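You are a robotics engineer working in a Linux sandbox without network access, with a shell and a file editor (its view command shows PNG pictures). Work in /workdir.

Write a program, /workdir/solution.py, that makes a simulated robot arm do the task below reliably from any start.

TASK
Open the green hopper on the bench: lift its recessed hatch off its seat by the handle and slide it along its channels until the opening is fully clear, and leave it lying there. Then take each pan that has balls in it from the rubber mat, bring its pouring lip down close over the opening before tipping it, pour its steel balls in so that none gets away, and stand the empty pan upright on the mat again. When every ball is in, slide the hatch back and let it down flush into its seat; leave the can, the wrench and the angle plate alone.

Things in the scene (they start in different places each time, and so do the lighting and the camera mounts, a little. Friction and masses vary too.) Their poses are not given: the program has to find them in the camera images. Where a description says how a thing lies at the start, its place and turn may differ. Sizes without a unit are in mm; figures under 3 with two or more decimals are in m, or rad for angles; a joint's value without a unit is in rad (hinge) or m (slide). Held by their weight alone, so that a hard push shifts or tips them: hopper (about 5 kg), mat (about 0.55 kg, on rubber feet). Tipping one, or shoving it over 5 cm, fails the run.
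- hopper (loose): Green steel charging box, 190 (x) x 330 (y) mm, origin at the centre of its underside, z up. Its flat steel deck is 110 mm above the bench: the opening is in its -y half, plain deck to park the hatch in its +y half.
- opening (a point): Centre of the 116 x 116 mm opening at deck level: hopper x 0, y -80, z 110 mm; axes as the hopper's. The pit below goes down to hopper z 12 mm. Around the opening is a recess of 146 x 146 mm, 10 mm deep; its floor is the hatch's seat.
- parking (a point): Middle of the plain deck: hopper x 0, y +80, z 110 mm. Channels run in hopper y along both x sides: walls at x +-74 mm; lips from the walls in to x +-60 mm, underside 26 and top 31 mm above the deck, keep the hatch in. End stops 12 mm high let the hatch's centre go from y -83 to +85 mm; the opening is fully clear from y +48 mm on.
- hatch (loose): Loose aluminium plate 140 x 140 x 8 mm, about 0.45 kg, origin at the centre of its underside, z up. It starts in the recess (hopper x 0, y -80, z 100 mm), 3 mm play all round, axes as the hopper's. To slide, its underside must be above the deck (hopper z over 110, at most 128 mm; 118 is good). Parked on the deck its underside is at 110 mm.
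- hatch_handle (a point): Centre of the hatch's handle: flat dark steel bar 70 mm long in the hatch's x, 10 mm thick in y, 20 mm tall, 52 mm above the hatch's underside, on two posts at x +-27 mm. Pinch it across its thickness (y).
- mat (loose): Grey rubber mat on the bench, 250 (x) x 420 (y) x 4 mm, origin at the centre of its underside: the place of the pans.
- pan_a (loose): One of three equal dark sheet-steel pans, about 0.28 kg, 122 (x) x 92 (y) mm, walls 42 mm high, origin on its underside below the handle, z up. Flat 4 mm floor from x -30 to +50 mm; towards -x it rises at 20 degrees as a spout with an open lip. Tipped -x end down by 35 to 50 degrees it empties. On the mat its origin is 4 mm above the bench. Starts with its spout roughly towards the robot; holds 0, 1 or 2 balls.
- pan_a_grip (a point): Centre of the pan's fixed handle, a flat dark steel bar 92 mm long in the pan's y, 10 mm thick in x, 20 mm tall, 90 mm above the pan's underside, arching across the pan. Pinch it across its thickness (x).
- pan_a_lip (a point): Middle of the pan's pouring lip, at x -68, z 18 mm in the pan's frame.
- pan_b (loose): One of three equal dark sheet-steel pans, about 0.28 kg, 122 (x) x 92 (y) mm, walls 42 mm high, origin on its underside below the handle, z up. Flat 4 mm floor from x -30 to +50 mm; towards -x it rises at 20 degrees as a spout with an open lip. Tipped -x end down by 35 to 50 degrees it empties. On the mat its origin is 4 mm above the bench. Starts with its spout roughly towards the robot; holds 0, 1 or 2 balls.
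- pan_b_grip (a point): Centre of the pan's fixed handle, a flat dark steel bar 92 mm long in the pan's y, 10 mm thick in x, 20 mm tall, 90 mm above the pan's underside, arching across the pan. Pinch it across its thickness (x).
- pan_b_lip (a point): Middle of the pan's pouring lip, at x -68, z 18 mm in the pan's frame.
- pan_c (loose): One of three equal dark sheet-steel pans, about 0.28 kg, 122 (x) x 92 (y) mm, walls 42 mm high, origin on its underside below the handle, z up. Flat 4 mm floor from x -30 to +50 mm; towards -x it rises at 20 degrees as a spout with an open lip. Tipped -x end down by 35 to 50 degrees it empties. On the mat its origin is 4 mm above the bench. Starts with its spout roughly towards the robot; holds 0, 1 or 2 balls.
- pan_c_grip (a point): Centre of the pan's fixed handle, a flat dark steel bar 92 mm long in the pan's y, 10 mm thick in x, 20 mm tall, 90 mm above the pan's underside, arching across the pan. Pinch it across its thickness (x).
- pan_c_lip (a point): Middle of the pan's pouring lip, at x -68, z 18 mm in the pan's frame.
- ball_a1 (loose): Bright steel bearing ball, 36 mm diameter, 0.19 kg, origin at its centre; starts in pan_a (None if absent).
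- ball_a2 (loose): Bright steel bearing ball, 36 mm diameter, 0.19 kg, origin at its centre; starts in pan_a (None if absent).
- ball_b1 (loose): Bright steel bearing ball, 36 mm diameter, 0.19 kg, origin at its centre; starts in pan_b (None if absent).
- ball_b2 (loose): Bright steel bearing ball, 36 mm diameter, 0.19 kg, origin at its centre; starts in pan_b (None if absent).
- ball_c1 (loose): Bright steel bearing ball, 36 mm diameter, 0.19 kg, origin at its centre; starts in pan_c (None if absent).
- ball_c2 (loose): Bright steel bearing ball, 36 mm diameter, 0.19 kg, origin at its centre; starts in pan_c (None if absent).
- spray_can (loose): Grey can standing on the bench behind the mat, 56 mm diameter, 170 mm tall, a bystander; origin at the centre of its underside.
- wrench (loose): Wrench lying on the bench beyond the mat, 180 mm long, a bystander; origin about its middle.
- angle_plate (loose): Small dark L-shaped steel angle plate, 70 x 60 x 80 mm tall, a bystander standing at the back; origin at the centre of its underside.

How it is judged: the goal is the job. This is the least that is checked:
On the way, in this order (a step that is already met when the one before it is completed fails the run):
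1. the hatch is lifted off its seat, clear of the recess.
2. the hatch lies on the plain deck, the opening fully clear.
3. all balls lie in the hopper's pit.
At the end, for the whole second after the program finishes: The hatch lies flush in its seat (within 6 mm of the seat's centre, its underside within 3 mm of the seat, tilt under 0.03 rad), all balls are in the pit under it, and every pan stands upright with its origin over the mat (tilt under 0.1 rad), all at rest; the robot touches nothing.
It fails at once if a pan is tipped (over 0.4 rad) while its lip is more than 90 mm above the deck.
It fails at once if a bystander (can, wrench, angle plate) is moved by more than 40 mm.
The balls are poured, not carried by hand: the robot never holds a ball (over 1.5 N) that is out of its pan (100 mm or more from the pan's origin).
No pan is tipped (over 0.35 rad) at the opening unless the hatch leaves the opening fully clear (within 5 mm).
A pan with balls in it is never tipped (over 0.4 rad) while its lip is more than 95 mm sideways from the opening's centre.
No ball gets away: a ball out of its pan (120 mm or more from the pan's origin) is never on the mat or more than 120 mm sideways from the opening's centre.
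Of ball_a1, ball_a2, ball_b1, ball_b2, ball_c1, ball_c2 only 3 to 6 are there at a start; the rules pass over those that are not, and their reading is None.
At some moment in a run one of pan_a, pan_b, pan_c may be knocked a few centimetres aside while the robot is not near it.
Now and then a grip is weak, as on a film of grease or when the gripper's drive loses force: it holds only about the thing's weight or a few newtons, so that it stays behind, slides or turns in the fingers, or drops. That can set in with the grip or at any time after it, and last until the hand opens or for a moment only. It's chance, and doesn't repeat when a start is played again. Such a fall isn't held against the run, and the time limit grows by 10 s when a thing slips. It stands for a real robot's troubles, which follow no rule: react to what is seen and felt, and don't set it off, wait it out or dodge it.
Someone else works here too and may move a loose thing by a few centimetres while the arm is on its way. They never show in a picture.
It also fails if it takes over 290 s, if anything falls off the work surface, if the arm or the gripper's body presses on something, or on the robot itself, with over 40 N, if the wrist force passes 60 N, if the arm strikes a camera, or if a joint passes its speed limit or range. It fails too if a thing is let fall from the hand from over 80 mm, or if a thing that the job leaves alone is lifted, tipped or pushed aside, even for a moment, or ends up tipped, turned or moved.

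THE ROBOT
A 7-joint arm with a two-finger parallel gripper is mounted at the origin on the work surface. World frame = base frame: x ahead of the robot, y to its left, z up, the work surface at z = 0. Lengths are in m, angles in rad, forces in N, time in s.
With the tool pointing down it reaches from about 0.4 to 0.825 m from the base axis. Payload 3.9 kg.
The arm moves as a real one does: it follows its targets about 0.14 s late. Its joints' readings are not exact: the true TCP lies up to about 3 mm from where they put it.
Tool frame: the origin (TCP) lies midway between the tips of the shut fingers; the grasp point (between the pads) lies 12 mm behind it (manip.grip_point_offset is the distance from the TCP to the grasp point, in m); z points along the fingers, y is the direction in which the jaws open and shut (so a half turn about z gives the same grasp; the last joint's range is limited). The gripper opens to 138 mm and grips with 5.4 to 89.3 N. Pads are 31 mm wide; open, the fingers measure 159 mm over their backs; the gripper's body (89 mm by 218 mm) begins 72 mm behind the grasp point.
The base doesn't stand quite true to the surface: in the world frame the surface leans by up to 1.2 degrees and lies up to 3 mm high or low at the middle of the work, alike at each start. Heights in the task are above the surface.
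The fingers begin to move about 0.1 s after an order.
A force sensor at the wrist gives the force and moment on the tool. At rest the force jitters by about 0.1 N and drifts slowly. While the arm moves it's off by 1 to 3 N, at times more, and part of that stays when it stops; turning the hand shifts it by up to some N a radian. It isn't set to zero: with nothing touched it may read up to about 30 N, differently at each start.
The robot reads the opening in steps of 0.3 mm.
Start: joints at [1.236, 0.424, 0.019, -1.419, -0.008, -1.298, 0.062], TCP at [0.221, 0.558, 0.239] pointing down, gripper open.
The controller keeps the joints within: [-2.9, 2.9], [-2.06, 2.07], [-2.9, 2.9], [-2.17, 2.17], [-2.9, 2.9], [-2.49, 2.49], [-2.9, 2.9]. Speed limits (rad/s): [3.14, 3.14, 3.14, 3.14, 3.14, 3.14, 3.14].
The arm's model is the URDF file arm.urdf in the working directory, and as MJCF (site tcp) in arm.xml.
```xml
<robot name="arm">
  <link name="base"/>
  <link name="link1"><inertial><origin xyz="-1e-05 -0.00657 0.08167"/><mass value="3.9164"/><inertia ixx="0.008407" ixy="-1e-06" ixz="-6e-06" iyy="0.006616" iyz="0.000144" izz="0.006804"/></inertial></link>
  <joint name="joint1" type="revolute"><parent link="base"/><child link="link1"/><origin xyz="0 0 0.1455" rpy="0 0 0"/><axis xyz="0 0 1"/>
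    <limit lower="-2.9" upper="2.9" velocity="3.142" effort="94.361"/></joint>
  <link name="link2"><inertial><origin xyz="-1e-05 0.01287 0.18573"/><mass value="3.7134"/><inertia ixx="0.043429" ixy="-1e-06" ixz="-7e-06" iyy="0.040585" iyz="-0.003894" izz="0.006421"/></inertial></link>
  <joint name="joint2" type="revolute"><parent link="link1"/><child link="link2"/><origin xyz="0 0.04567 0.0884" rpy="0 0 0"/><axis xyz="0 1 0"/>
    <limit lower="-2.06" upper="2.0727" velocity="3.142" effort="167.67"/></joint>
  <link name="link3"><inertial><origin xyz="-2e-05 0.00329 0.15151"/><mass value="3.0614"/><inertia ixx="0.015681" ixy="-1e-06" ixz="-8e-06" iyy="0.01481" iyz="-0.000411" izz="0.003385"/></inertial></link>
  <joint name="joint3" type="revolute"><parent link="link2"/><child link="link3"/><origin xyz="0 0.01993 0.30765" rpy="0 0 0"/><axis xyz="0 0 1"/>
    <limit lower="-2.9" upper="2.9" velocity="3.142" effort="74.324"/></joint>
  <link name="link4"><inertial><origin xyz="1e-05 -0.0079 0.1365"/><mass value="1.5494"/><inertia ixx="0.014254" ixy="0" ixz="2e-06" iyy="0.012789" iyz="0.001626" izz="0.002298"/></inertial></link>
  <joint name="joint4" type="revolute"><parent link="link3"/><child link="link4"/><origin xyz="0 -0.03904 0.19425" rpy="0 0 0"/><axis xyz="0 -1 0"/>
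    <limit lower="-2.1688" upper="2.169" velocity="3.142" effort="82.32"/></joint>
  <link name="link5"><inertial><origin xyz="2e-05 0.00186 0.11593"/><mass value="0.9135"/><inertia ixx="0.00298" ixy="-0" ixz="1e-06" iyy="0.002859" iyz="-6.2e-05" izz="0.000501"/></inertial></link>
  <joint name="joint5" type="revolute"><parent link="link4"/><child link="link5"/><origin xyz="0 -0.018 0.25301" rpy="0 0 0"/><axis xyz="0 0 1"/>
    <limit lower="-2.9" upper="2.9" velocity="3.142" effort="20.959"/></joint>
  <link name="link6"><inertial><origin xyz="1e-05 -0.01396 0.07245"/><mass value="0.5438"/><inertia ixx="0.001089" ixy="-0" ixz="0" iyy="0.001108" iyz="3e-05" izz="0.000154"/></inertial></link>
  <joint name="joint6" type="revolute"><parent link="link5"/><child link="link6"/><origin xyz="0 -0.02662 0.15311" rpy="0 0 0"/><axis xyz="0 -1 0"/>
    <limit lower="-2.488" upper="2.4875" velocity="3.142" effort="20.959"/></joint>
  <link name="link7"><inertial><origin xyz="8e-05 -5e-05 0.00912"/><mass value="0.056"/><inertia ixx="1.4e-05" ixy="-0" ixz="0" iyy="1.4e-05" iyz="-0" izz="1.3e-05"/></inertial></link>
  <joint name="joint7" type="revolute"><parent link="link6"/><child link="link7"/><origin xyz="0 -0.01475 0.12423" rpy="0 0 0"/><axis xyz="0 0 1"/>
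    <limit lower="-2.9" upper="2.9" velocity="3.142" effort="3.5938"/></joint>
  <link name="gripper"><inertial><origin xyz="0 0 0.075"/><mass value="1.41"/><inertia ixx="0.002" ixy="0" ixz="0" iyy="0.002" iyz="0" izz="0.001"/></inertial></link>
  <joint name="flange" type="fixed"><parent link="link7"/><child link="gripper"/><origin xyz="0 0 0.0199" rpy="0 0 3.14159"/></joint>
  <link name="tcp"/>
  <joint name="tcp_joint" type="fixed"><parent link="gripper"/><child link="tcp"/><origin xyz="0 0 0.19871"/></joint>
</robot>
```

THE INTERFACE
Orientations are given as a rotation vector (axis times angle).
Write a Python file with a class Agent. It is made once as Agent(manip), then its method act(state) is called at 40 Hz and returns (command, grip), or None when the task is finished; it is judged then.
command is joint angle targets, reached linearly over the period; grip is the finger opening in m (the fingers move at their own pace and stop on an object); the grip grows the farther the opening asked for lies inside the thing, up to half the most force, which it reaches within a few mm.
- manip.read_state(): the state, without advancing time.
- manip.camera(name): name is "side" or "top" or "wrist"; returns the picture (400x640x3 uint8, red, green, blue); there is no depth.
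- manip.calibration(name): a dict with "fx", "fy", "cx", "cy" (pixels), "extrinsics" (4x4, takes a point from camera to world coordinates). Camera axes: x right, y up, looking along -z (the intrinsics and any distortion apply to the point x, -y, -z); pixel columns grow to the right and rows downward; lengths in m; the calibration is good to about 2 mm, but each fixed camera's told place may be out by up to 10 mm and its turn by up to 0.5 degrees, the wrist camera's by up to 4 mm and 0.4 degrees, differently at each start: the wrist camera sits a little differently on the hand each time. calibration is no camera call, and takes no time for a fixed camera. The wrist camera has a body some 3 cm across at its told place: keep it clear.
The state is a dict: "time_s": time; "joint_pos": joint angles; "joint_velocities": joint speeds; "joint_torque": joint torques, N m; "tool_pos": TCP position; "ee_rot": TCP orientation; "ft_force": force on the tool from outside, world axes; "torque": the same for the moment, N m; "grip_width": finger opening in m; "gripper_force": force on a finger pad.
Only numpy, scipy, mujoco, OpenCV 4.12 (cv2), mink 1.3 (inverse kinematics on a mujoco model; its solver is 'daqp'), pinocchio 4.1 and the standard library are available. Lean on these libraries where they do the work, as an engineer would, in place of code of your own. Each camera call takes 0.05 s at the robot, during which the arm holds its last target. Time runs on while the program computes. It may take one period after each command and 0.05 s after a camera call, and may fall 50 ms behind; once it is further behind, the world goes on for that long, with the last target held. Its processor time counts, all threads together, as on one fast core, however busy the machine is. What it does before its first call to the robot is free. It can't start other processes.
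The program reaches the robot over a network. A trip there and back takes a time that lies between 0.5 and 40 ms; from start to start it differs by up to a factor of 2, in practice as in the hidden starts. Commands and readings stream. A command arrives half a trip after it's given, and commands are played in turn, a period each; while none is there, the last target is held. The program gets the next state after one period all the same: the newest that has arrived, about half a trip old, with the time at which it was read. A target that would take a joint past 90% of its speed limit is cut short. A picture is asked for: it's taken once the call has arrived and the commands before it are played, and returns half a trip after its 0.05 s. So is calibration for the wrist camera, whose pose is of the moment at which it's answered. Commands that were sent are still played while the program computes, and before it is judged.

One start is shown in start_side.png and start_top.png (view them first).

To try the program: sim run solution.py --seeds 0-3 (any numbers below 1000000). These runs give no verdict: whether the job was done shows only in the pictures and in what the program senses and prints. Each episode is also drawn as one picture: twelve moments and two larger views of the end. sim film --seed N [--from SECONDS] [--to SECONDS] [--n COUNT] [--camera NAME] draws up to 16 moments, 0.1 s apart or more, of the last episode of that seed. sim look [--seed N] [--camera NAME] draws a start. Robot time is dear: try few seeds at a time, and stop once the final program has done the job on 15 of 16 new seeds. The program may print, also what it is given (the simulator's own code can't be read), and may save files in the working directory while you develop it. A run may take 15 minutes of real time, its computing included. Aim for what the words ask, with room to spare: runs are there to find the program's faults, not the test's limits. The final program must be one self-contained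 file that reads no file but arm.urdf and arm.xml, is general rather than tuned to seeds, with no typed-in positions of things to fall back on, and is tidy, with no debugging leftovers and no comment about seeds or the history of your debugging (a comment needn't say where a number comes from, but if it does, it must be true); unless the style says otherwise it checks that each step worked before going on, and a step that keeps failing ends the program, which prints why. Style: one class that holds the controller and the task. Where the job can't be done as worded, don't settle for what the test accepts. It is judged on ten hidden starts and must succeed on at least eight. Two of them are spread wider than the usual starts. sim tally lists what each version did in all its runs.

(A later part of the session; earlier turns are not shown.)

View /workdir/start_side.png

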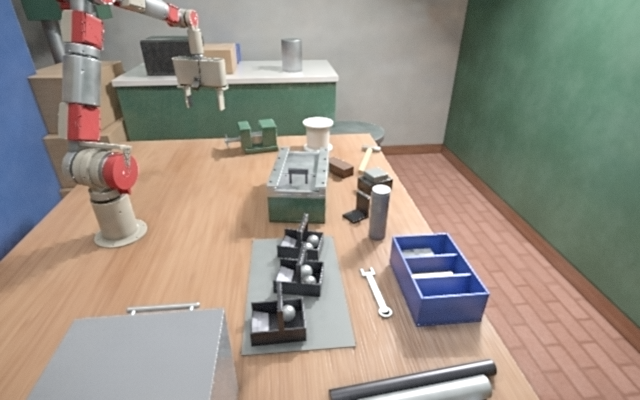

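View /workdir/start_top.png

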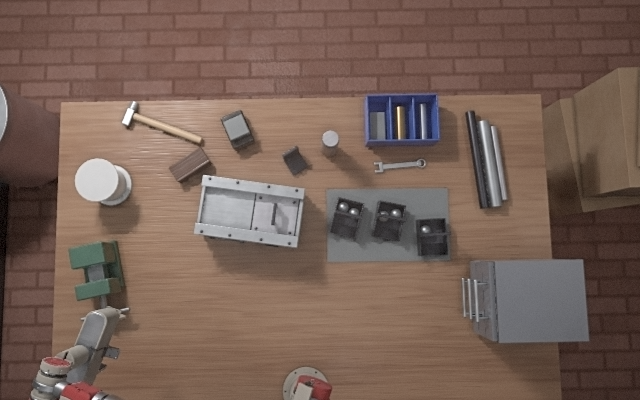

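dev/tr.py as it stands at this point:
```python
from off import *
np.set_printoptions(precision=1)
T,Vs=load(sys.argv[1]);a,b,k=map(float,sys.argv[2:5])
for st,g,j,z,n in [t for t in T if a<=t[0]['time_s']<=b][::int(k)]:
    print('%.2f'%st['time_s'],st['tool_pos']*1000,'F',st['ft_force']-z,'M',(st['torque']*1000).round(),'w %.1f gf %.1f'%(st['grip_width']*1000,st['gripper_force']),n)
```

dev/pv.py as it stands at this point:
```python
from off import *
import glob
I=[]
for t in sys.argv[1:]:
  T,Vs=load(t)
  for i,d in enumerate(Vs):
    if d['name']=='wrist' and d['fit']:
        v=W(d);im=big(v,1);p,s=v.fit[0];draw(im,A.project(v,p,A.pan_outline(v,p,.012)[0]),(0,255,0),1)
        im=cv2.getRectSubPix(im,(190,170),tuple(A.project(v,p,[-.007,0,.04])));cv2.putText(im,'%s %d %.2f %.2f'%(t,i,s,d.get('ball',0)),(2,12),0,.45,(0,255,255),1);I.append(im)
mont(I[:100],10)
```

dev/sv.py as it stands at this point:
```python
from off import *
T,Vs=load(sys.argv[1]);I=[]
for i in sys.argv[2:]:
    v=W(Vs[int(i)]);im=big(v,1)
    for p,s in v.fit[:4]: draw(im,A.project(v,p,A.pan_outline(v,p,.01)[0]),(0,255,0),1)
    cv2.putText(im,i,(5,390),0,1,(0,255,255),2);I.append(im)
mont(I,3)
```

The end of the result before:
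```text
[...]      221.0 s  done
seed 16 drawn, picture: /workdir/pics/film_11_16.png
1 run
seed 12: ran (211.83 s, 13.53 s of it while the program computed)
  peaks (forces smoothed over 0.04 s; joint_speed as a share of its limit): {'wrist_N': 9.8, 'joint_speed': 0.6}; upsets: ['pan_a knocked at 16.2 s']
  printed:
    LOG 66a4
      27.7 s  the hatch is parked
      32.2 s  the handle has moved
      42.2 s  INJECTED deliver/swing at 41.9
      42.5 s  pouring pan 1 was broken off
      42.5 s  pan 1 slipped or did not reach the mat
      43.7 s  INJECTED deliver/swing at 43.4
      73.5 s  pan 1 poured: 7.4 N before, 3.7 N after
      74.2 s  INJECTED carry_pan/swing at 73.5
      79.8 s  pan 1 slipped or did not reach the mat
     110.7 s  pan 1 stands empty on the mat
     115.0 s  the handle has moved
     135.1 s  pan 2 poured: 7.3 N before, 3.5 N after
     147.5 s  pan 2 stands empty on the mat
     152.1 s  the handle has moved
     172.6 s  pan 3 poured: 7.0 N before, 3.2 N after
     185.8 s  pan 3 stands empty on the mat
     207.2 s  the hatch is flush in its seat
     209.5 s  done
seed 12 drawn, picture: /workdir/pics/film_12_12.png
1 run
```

```bash
cd /workdir; sed -n '1,2p;12,75p' dev/log/66a4.txt; python3 dev/tr.py 14a2 56 57.5 3;python3 dev/tr.py 66a4 73.4 81 12; python3 dev/pv.py 66a4 14a2; cp dev/m.png dev/m1.png;  python3 dev/sv.py 66a4 9 10 13 14 20 21 22 23 24 25 26 27
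```

View /workdir/dev/m.png

View /workdir/dev/m1.png

```text
   9.4 v3 cal 0.12 [8, 6, 6, 7] [ 0.  -0.  -4.1 -3.9 -6.  -0. ] [-0.2 -1.1 -1.5  0.8 -6.9  2.6]
   9.4 v3 pan top [0.63, 0.59, 0.55, 0.54, 0.52, 0.45, 0.45, 0.4] [ -42.3 -141.9    0.    -0.     0.   -62.9]
  23.2 v7 hatch True [  0.5  80.1 119.   -0.   -0.    6.9]
  24.7 v7 touch None [ 0.5 -0.5  9.   0.9  1.5 -0.7]
  27.7 v8 hopper True [-0.1  0.7 -0.   0.  -0.   1.6]
  27.7 v8 hatch True [  0.3  81.  110.  -14.1  -0.    3.7]
  27.7 v8 ## the hatch is parked
  30.4 v9 pan wrist [0.52, 0.46] [ 1.8 -4.4  0.   0.   0.   8.7]
  30.4 v9 ball 0.56
  32.2 v10 pan wrist [0.54, 0.38] [ 0.5  9.8 -0.   0.   0.  -7.7]
  32.2 v10 ## the handle has moved
  34.7 v11 pan wrist [0.55, 0.4] [ 0.1 -0.8  0.  -0.   0.   3.8]
  37.0 v12 pan wrist [0.52, 0.37] [-0.7 -0.4  0.  -0.  -0.  -4.3]
  40.2 v12 weight 7.13 [-0.2 -0.  -7.1]
  42.2 v12 ## INJECTED deliver/swing at 41.9
  42.5 v12 ## pouring pan 1 was broken off
  42.5 v12 ## pan 1 slipped or did not reach the mat
  43.7 v12 ## INJECTED deliver/swing at 43.4
  48.9 v14 pan wrist [0.47, 0.47] [  -4.7   31.5   -0.     0.     0.  1004.6]
  48.9 v14 free 0.34 [ 503.2 -107.3  -10.8  318.   611.4 1008.3]
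  48.9 v14 free 0.47 [ 522.8 -139.2   11.7  -54.5   62.8 -538.7]
  48.9 v14 pan wrist [0.5, 0.42] [  17.5    7.3    0.     0.     0.  -475.3]
  48.9 v14 free 0.47 [ 522.7 -139.6    9.8  -63.7   61.3 -539.2]
  48.9 v14 free 0.30 [ 501.7  -98.5    7.1  409.9  -37.4 1051.6]
  48.9 v14 pan wrist [0.41, 0.35] [  19.7   13.9    0.     0.     0.  -498.8]
  48.9 v14 free 0.30 [ 521.5 -139.9   67.3 -154.9 -225.7 -543.1]
  48.9 v14 free 0.36 [ 510.9 -133.5   59.1   77.8  586.9 -509.8]
  48.9 v14 pan wrist [0.4, 0.39] [   4.    11.5    0.     0.     0.  1108.6]
  48.9 v14 free 0.24 [ 520.7 -103.7   95.4  241.9 -373.6 1061. ]
  48.9 v14 free 0.24 [ 522.  -102.1  115.3  475.3 -267.6 1135.7]
  53.2 v15 pan wrist [0.49, 0.35] [ 2.5  2.7  0.  -0.   0.  -4.9]
  53.2 v15 ball 0.64
  54.8 v16 pan wrist [0.56, 0.4] [2.9 0.7 0.  0.  0.  4.7]
  57.0 v17 pan wrist [0.55, 0.4] [ 0.2 -0.   0.  -0.   0.  -4.3]
  60.0 v17 weight 7.44 [-0.2 -0.1 -7.4]
  65.2 v17 weight 7.52 [-0.4  0.1 -7.6]
  65.2 v18 hopper True [ 1.1  0.2  0.  -0.  -0.  -0.2]
  65.2 v18 hatch True [  0.2  80.9 110.  -14.1  -0.    5.9]
  73.5 v18 weight 3.75 [-0.2  0.1 -3.6]
  73.5 v18 ## pan 1 poured: 7.4 N before, 3.7 N after
  73.5 v19 pan top [0.63, 0.6, 0.56, 0.43, 0.43, 0.4, 0.39, 0.38] [ -29.1 -140.5    0.    -0.    -0.   -51.1]
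  74.2 v19 ## INJECTED carry_pan/swing at 73.5
  79.8 v19 touch None [-0.2  0.  11.9 -0.3 -0.  -0.2]
  79.8 v19 ## pan 1 slipped or did not reach the mat
  86.4 v21 pan wrist [0.54, 0.45] [ 0.4 -4.3  0.   0.  -0.  27.9]
  86.4 v21 free 0.48 [ 514.5 -139.9   -0.7  146.    13.5   22.7]
  86.4 v21 free 0.47 [ 513.9 -141.1   -5.   100.    21.8   30. ]
  86.4 v21 pan wrist [0.45, 0.39] [ -6.1  12.4   0.    0.    0.  -11.6]
  86.4 v21 free 0.44 [ 514.4 -139.7   11.1  150.7   12.5   25.1]
  86.4 v21 free 0.31 [  508.   -132.5    11.1  -389.4   534.1 -1471.1]
  86.4 v21 pan wrist [0.39, 0.32] [-8.  22.6  0.   0.  -0.  29.6]
  86.4 v21 free 0.31 [ 507.6 -140.5   58.7 -184.2  -25.    27.3]
  86.4 v21 free 0.27 [ 524.8 -149.3  107.9  -65.1 -499.1   14.3]
  86.4 v21 pan wrist [0.39, 0.34] [20.7 26.6  0.   0.  -0.  -7.9]
  86.4 v21 free 0.27 [ 524.9 -149.3  107.6  -66.1 -499.2   15.7]
  86.4 v21 free 0.28 [ 499.9 -150.1  104.7  -80.4   75.6   26.5]
  91.1 v22 pan wrist [0.51, 0.46] [-0.5 -8.9  0.   0.   0.   6.2]
  91.1 v22 ball 0.08
  92.7 v23 pan wrist [0.55, 0.48] [ 0.6  2.8  0.  -0.   0.   2.7]
  92.7 v23 ball 0.14
  94.6 v24 pan wrist [0.57, 0.36] [-0.   2.3 -0.   0.   0.  -4.8]
  96.8 v25 pan wrist [0.52, 0.35] [-0.7 -0.5  0.   0.   0.   1.3]
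  99.7 v25 weight 3.58 [-0.1 -0.1 -3.6]
 105.6 v25 touch None [ 0.3 -0.3 25.1  0.3  0.6  0. ]
 109.0 v26 pan wrist [0.53, 0.46] [ 0.1 -1.5 -0.  -0.  -0.  18.4]
 109.0 v26 ball 0.12
56.03 [ 551.3 -180.8   80.8] F [-0.1  0.1 -0. ] M [  86.  -73. -111.] w 70.0 gf 0.0 empty_pan/grasp/hold
56.11 [ 551.3 -180.9   80.8] F [-0.1  0.1 -0. ] M [ 100.  -80. -101.] w 70.0 gf 0.0 empty_pan/grasp/hold
56.18 [ 551.2 -181.1   80.8] F [-0.2 -0.2 -0. ] M [  76.  -70. -110.] w 68.9 gf 0.0 empty_pan/grasp/hold
56.26 [ 551.2 -181.1   80.8] F [-0.1  0.  -0.1] M [  90.  -75. -110.] w 60.2 gf 0.0 empty_pan/grasp/hold
56.33 [ 551.2 -181.2   80.8] F [-0.1 -0.1  0. ] M [  86.  -73. -106.] w 48.5 gf 0.0 empty_pan/grasp/hold
56.41 [ 551.2 -181.2   80.8] F [-0.1  0.  -0.1] M [  87.  -77. -111.] w 36.0 gf 0.0 empty_pan/grasp/hold
56.48 [ 551.2 -181.2   80.8] F [-0.1 -0.1 -0. ] M [  88.  -79. -106.] w 26.5 gf 0.0 empty_pan/grasp/hold
56.56 [ 551.2 -181.2   80.8] F [-0.1 -0.  -0.1] M [  90.  -74. -104.] w 22.0 gf 0.0 empty_pan/grasp/hold
56.63 [ 551.2 -181.2   80.8] F [-0.1 -0.1  0. ] M [  86.  -75. -111.] w 18.6 gf 0.0 empty_pan/grasp/hold
56.71 [ 551.2 -181.2   80.8] F [ 0. -0. -0.] M [  88.  -75. -100.] w 15.4 gf 0.0 empty_pan/grasp/hold
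56.78 [ 551.1 -181.2   80.8] F [-0.1 -0.  -0.1] M [  86.  -76. -106.] w 12.2 gf 0.0 empty_pan/grasp/hold
56.86 [ 550.7 -181.2   80.8] F [-1.4  0.3 -0.7] M [ 142.  136. -118.] w 9.8 gf 44.6 empty_pan/grasp/hold
56.93 [ 551.  -181.3   80.8] F [-0.6  0.1 -0.4] M [  96.    7. -110.] w 9.8 gf 44.6 empty_pan/grasp/hold
57.01 [ 551.  -181.3   80.8] F [-0.5 -0.1  0.7] M [ 114.   36. -105.] w 9.8 gf 44.6 empty_pan/grasp/hold
57.08 [ 551.  -181.3   80.8] F [-0.8  0.1  0.3] M [ 100.   13. -112.] w 10.1 gf 7.1 empty_pan/grasp/hold
57.16 [ 551.  -181.3   80.8] F [-0.7 -0.1 -0. ] M [  86.    3. -103.] w 10.1 gf 6.2 empty_pan/grasp/hold
57.23 [ 551.  -181.3   80.8] F [-0.6  0.  -0.2] M [  77.  -12. -107.] w 10.1 gf 6.2 empty_pan/grasp/let_go/hold
57.31 [ 551.  -181.3   80.8] F [-0.6 -0.  -0. ] M [  74.  -12. -113.] w 10.1 gf 6.2 empty_pan/grasp/let_go/hold
57.38 [ 551.1 -181.3   80.8] F [-0.2 -0.2  0.1] M [  79.  -49. -106.] w 10.6 gf 0.0 empty_pan/grasp/let_go/hold
57.46 [ 551.4 -181.3   80.8] F [-0.1  0.   0.1] M [  98.  -80. -110.] w 16.4 gf 0.0 empty_pan/grasp/let_go/hold
73.42 [468.  149.6 259.1] F [-0.2  0.1 -3.7] M [-770.  263.  104.] w 9.8 gf 44.6 empty_pan/carry_pan/deliver/weigh/weigh/settle/hold
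74.47 [467.9 149.8 259. ] F [-0.8 -0.3 -6.3] M [-708.  297.  112.] w 9.8 gf 44.6 empty_pan/carry_pan/swing
74.78 [469.9 144.8 259. ] F [-0.7  1.  -3.9] M [-721.  277.  100.] w 9.8 gf 44.6 empty_pan/carry_pan/swing
75.08 [476.  108.1 259.2] F [ 0.  -0.6 -3.1] M [-729.  253.  120.] w 9.8 gf 44.6 empty_pan/carry_pan/swing
75.38 [483.8  51.5 259.7] F [-1.4 -1.1 -4.3] M [-728.  279.  201.] w 9.8 gf 44.6 empty_pan/carry_pan/swing
75.67 [488.6 -16.4 259.7] F [-1.9  1.8 -3.5] M [-739.  355.  347.] w 9.8 gf 44.6 empty_pan/carry_pan/swing
75.97 [498.7 -83.5 260.3] F [ 2.2 -1.  -3.4] M [-688.  282.  484.] w 9.8 gf 44.6 empty_pan/carry_pan/swing
76.28 [ 504.4 -128.5  260.5] F [-0.2 -0.5 -4.5] M [-622.  328.  540.] w 9.8 gf 44.6 empty_pan/carry_pan/swing
76.58 [ 507.  -148.8  260.7] F [-0.  -0.6 -3.2] M [-700.  393.  544.] w 9.8 gf 44.6 empty_pan/carry_pan/swing
76.88 [ 510.6 -149.   260.5] F [ 0.  -0.4 -3.3] M [-653.  341.  550.] w 9.8 gf 44.6 empty_pan/carry_pan/move
77.17 [ 514.2 -147.4  257.2] F [-0.2  0.5 -1.9] M [-641.  331.  540.] w 9.8 gf 44.6 empty_pan/carry_pan/move
77.47 [ 512.  -145.7  231.2] F [-0.5 -0.  -3.7] M [-604.  386.  556.] w 9.8 gf 44.6 empty_pan/carry_pan/move
77.78 [ 512.8 -145.8  193.2] F [ 0.2 -0.7 -3.7] M [-619.  354.  541.] w 9.8 gf 44.6 empty_pan/carry_pan/move
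78.08 [ 513.1 -145.8  152.5] F [ 0.3 -0.  -3.9] M [-624.  362.  555.] w 9.8 gf 44.6 empty_pan/carry_pan/move
78.38 [ 513.3 -145.8  121.4] F [-0.2  0.1 -4.3] M [-622.  346.  546.] w 9.8 gf 44.6 empty_pan/carry_pan/move
78.67 [ 513.5 -145.8  107.4] F [-0.2 -0.3 -3.6] M [-623.  350.  544.] w 9.8 gf 44.6 empty_pan/carry_pan/move
78.97 [ 513.6 -146.   104.7] F [-0.   0.1 -3.5] M [-624.  345.  549.] w 9.8 gf 44.6 empty_pan/carry_pan/touch_down/touch_down/creep
79.28 [ 513.4 -146.3  100.4] F [ 0.3  0.3 -3.6] M [-627.  354.  544.] w 9.8 gf 44.6 empty_pan/carry_pan/touch_down/touch_down/creep
79.58 [ 513.4 -146.3   96.2] F [ 0.1 -0.1 -3.4] M [-623.  349.  542.] w 9.8 gf 44.6 empty_pan/carry_pan/touch_down/touch_down/creep
79.88 [ 513.4 -146.2   93.6] F [-2.8  1.3  8.7] M [-507.  900.  514.] w 9.8 gf 44.7 empty_pan/let_go/hold
80.17 [ 515.3 -146.7   92.5] F [ 0.4 -0.2 -1.5] M [-605.  329.  553.] w 26.5 gf 0.0 empty_pan/let_go/hold
80.47 [ 512.8 -146.2   93. ] F [-0.2  0.4 -0.1] M [-617.  371.  546.] w 49.6 gf 0.0 empty_pan/let_go/hold
80.78 [ 512.  -146.1   93. ] F [ 0.6 -0.1  0.2] M [-638.  301.  550.] w 50.1 gf 0.0 empty_pan/let_go/move
```

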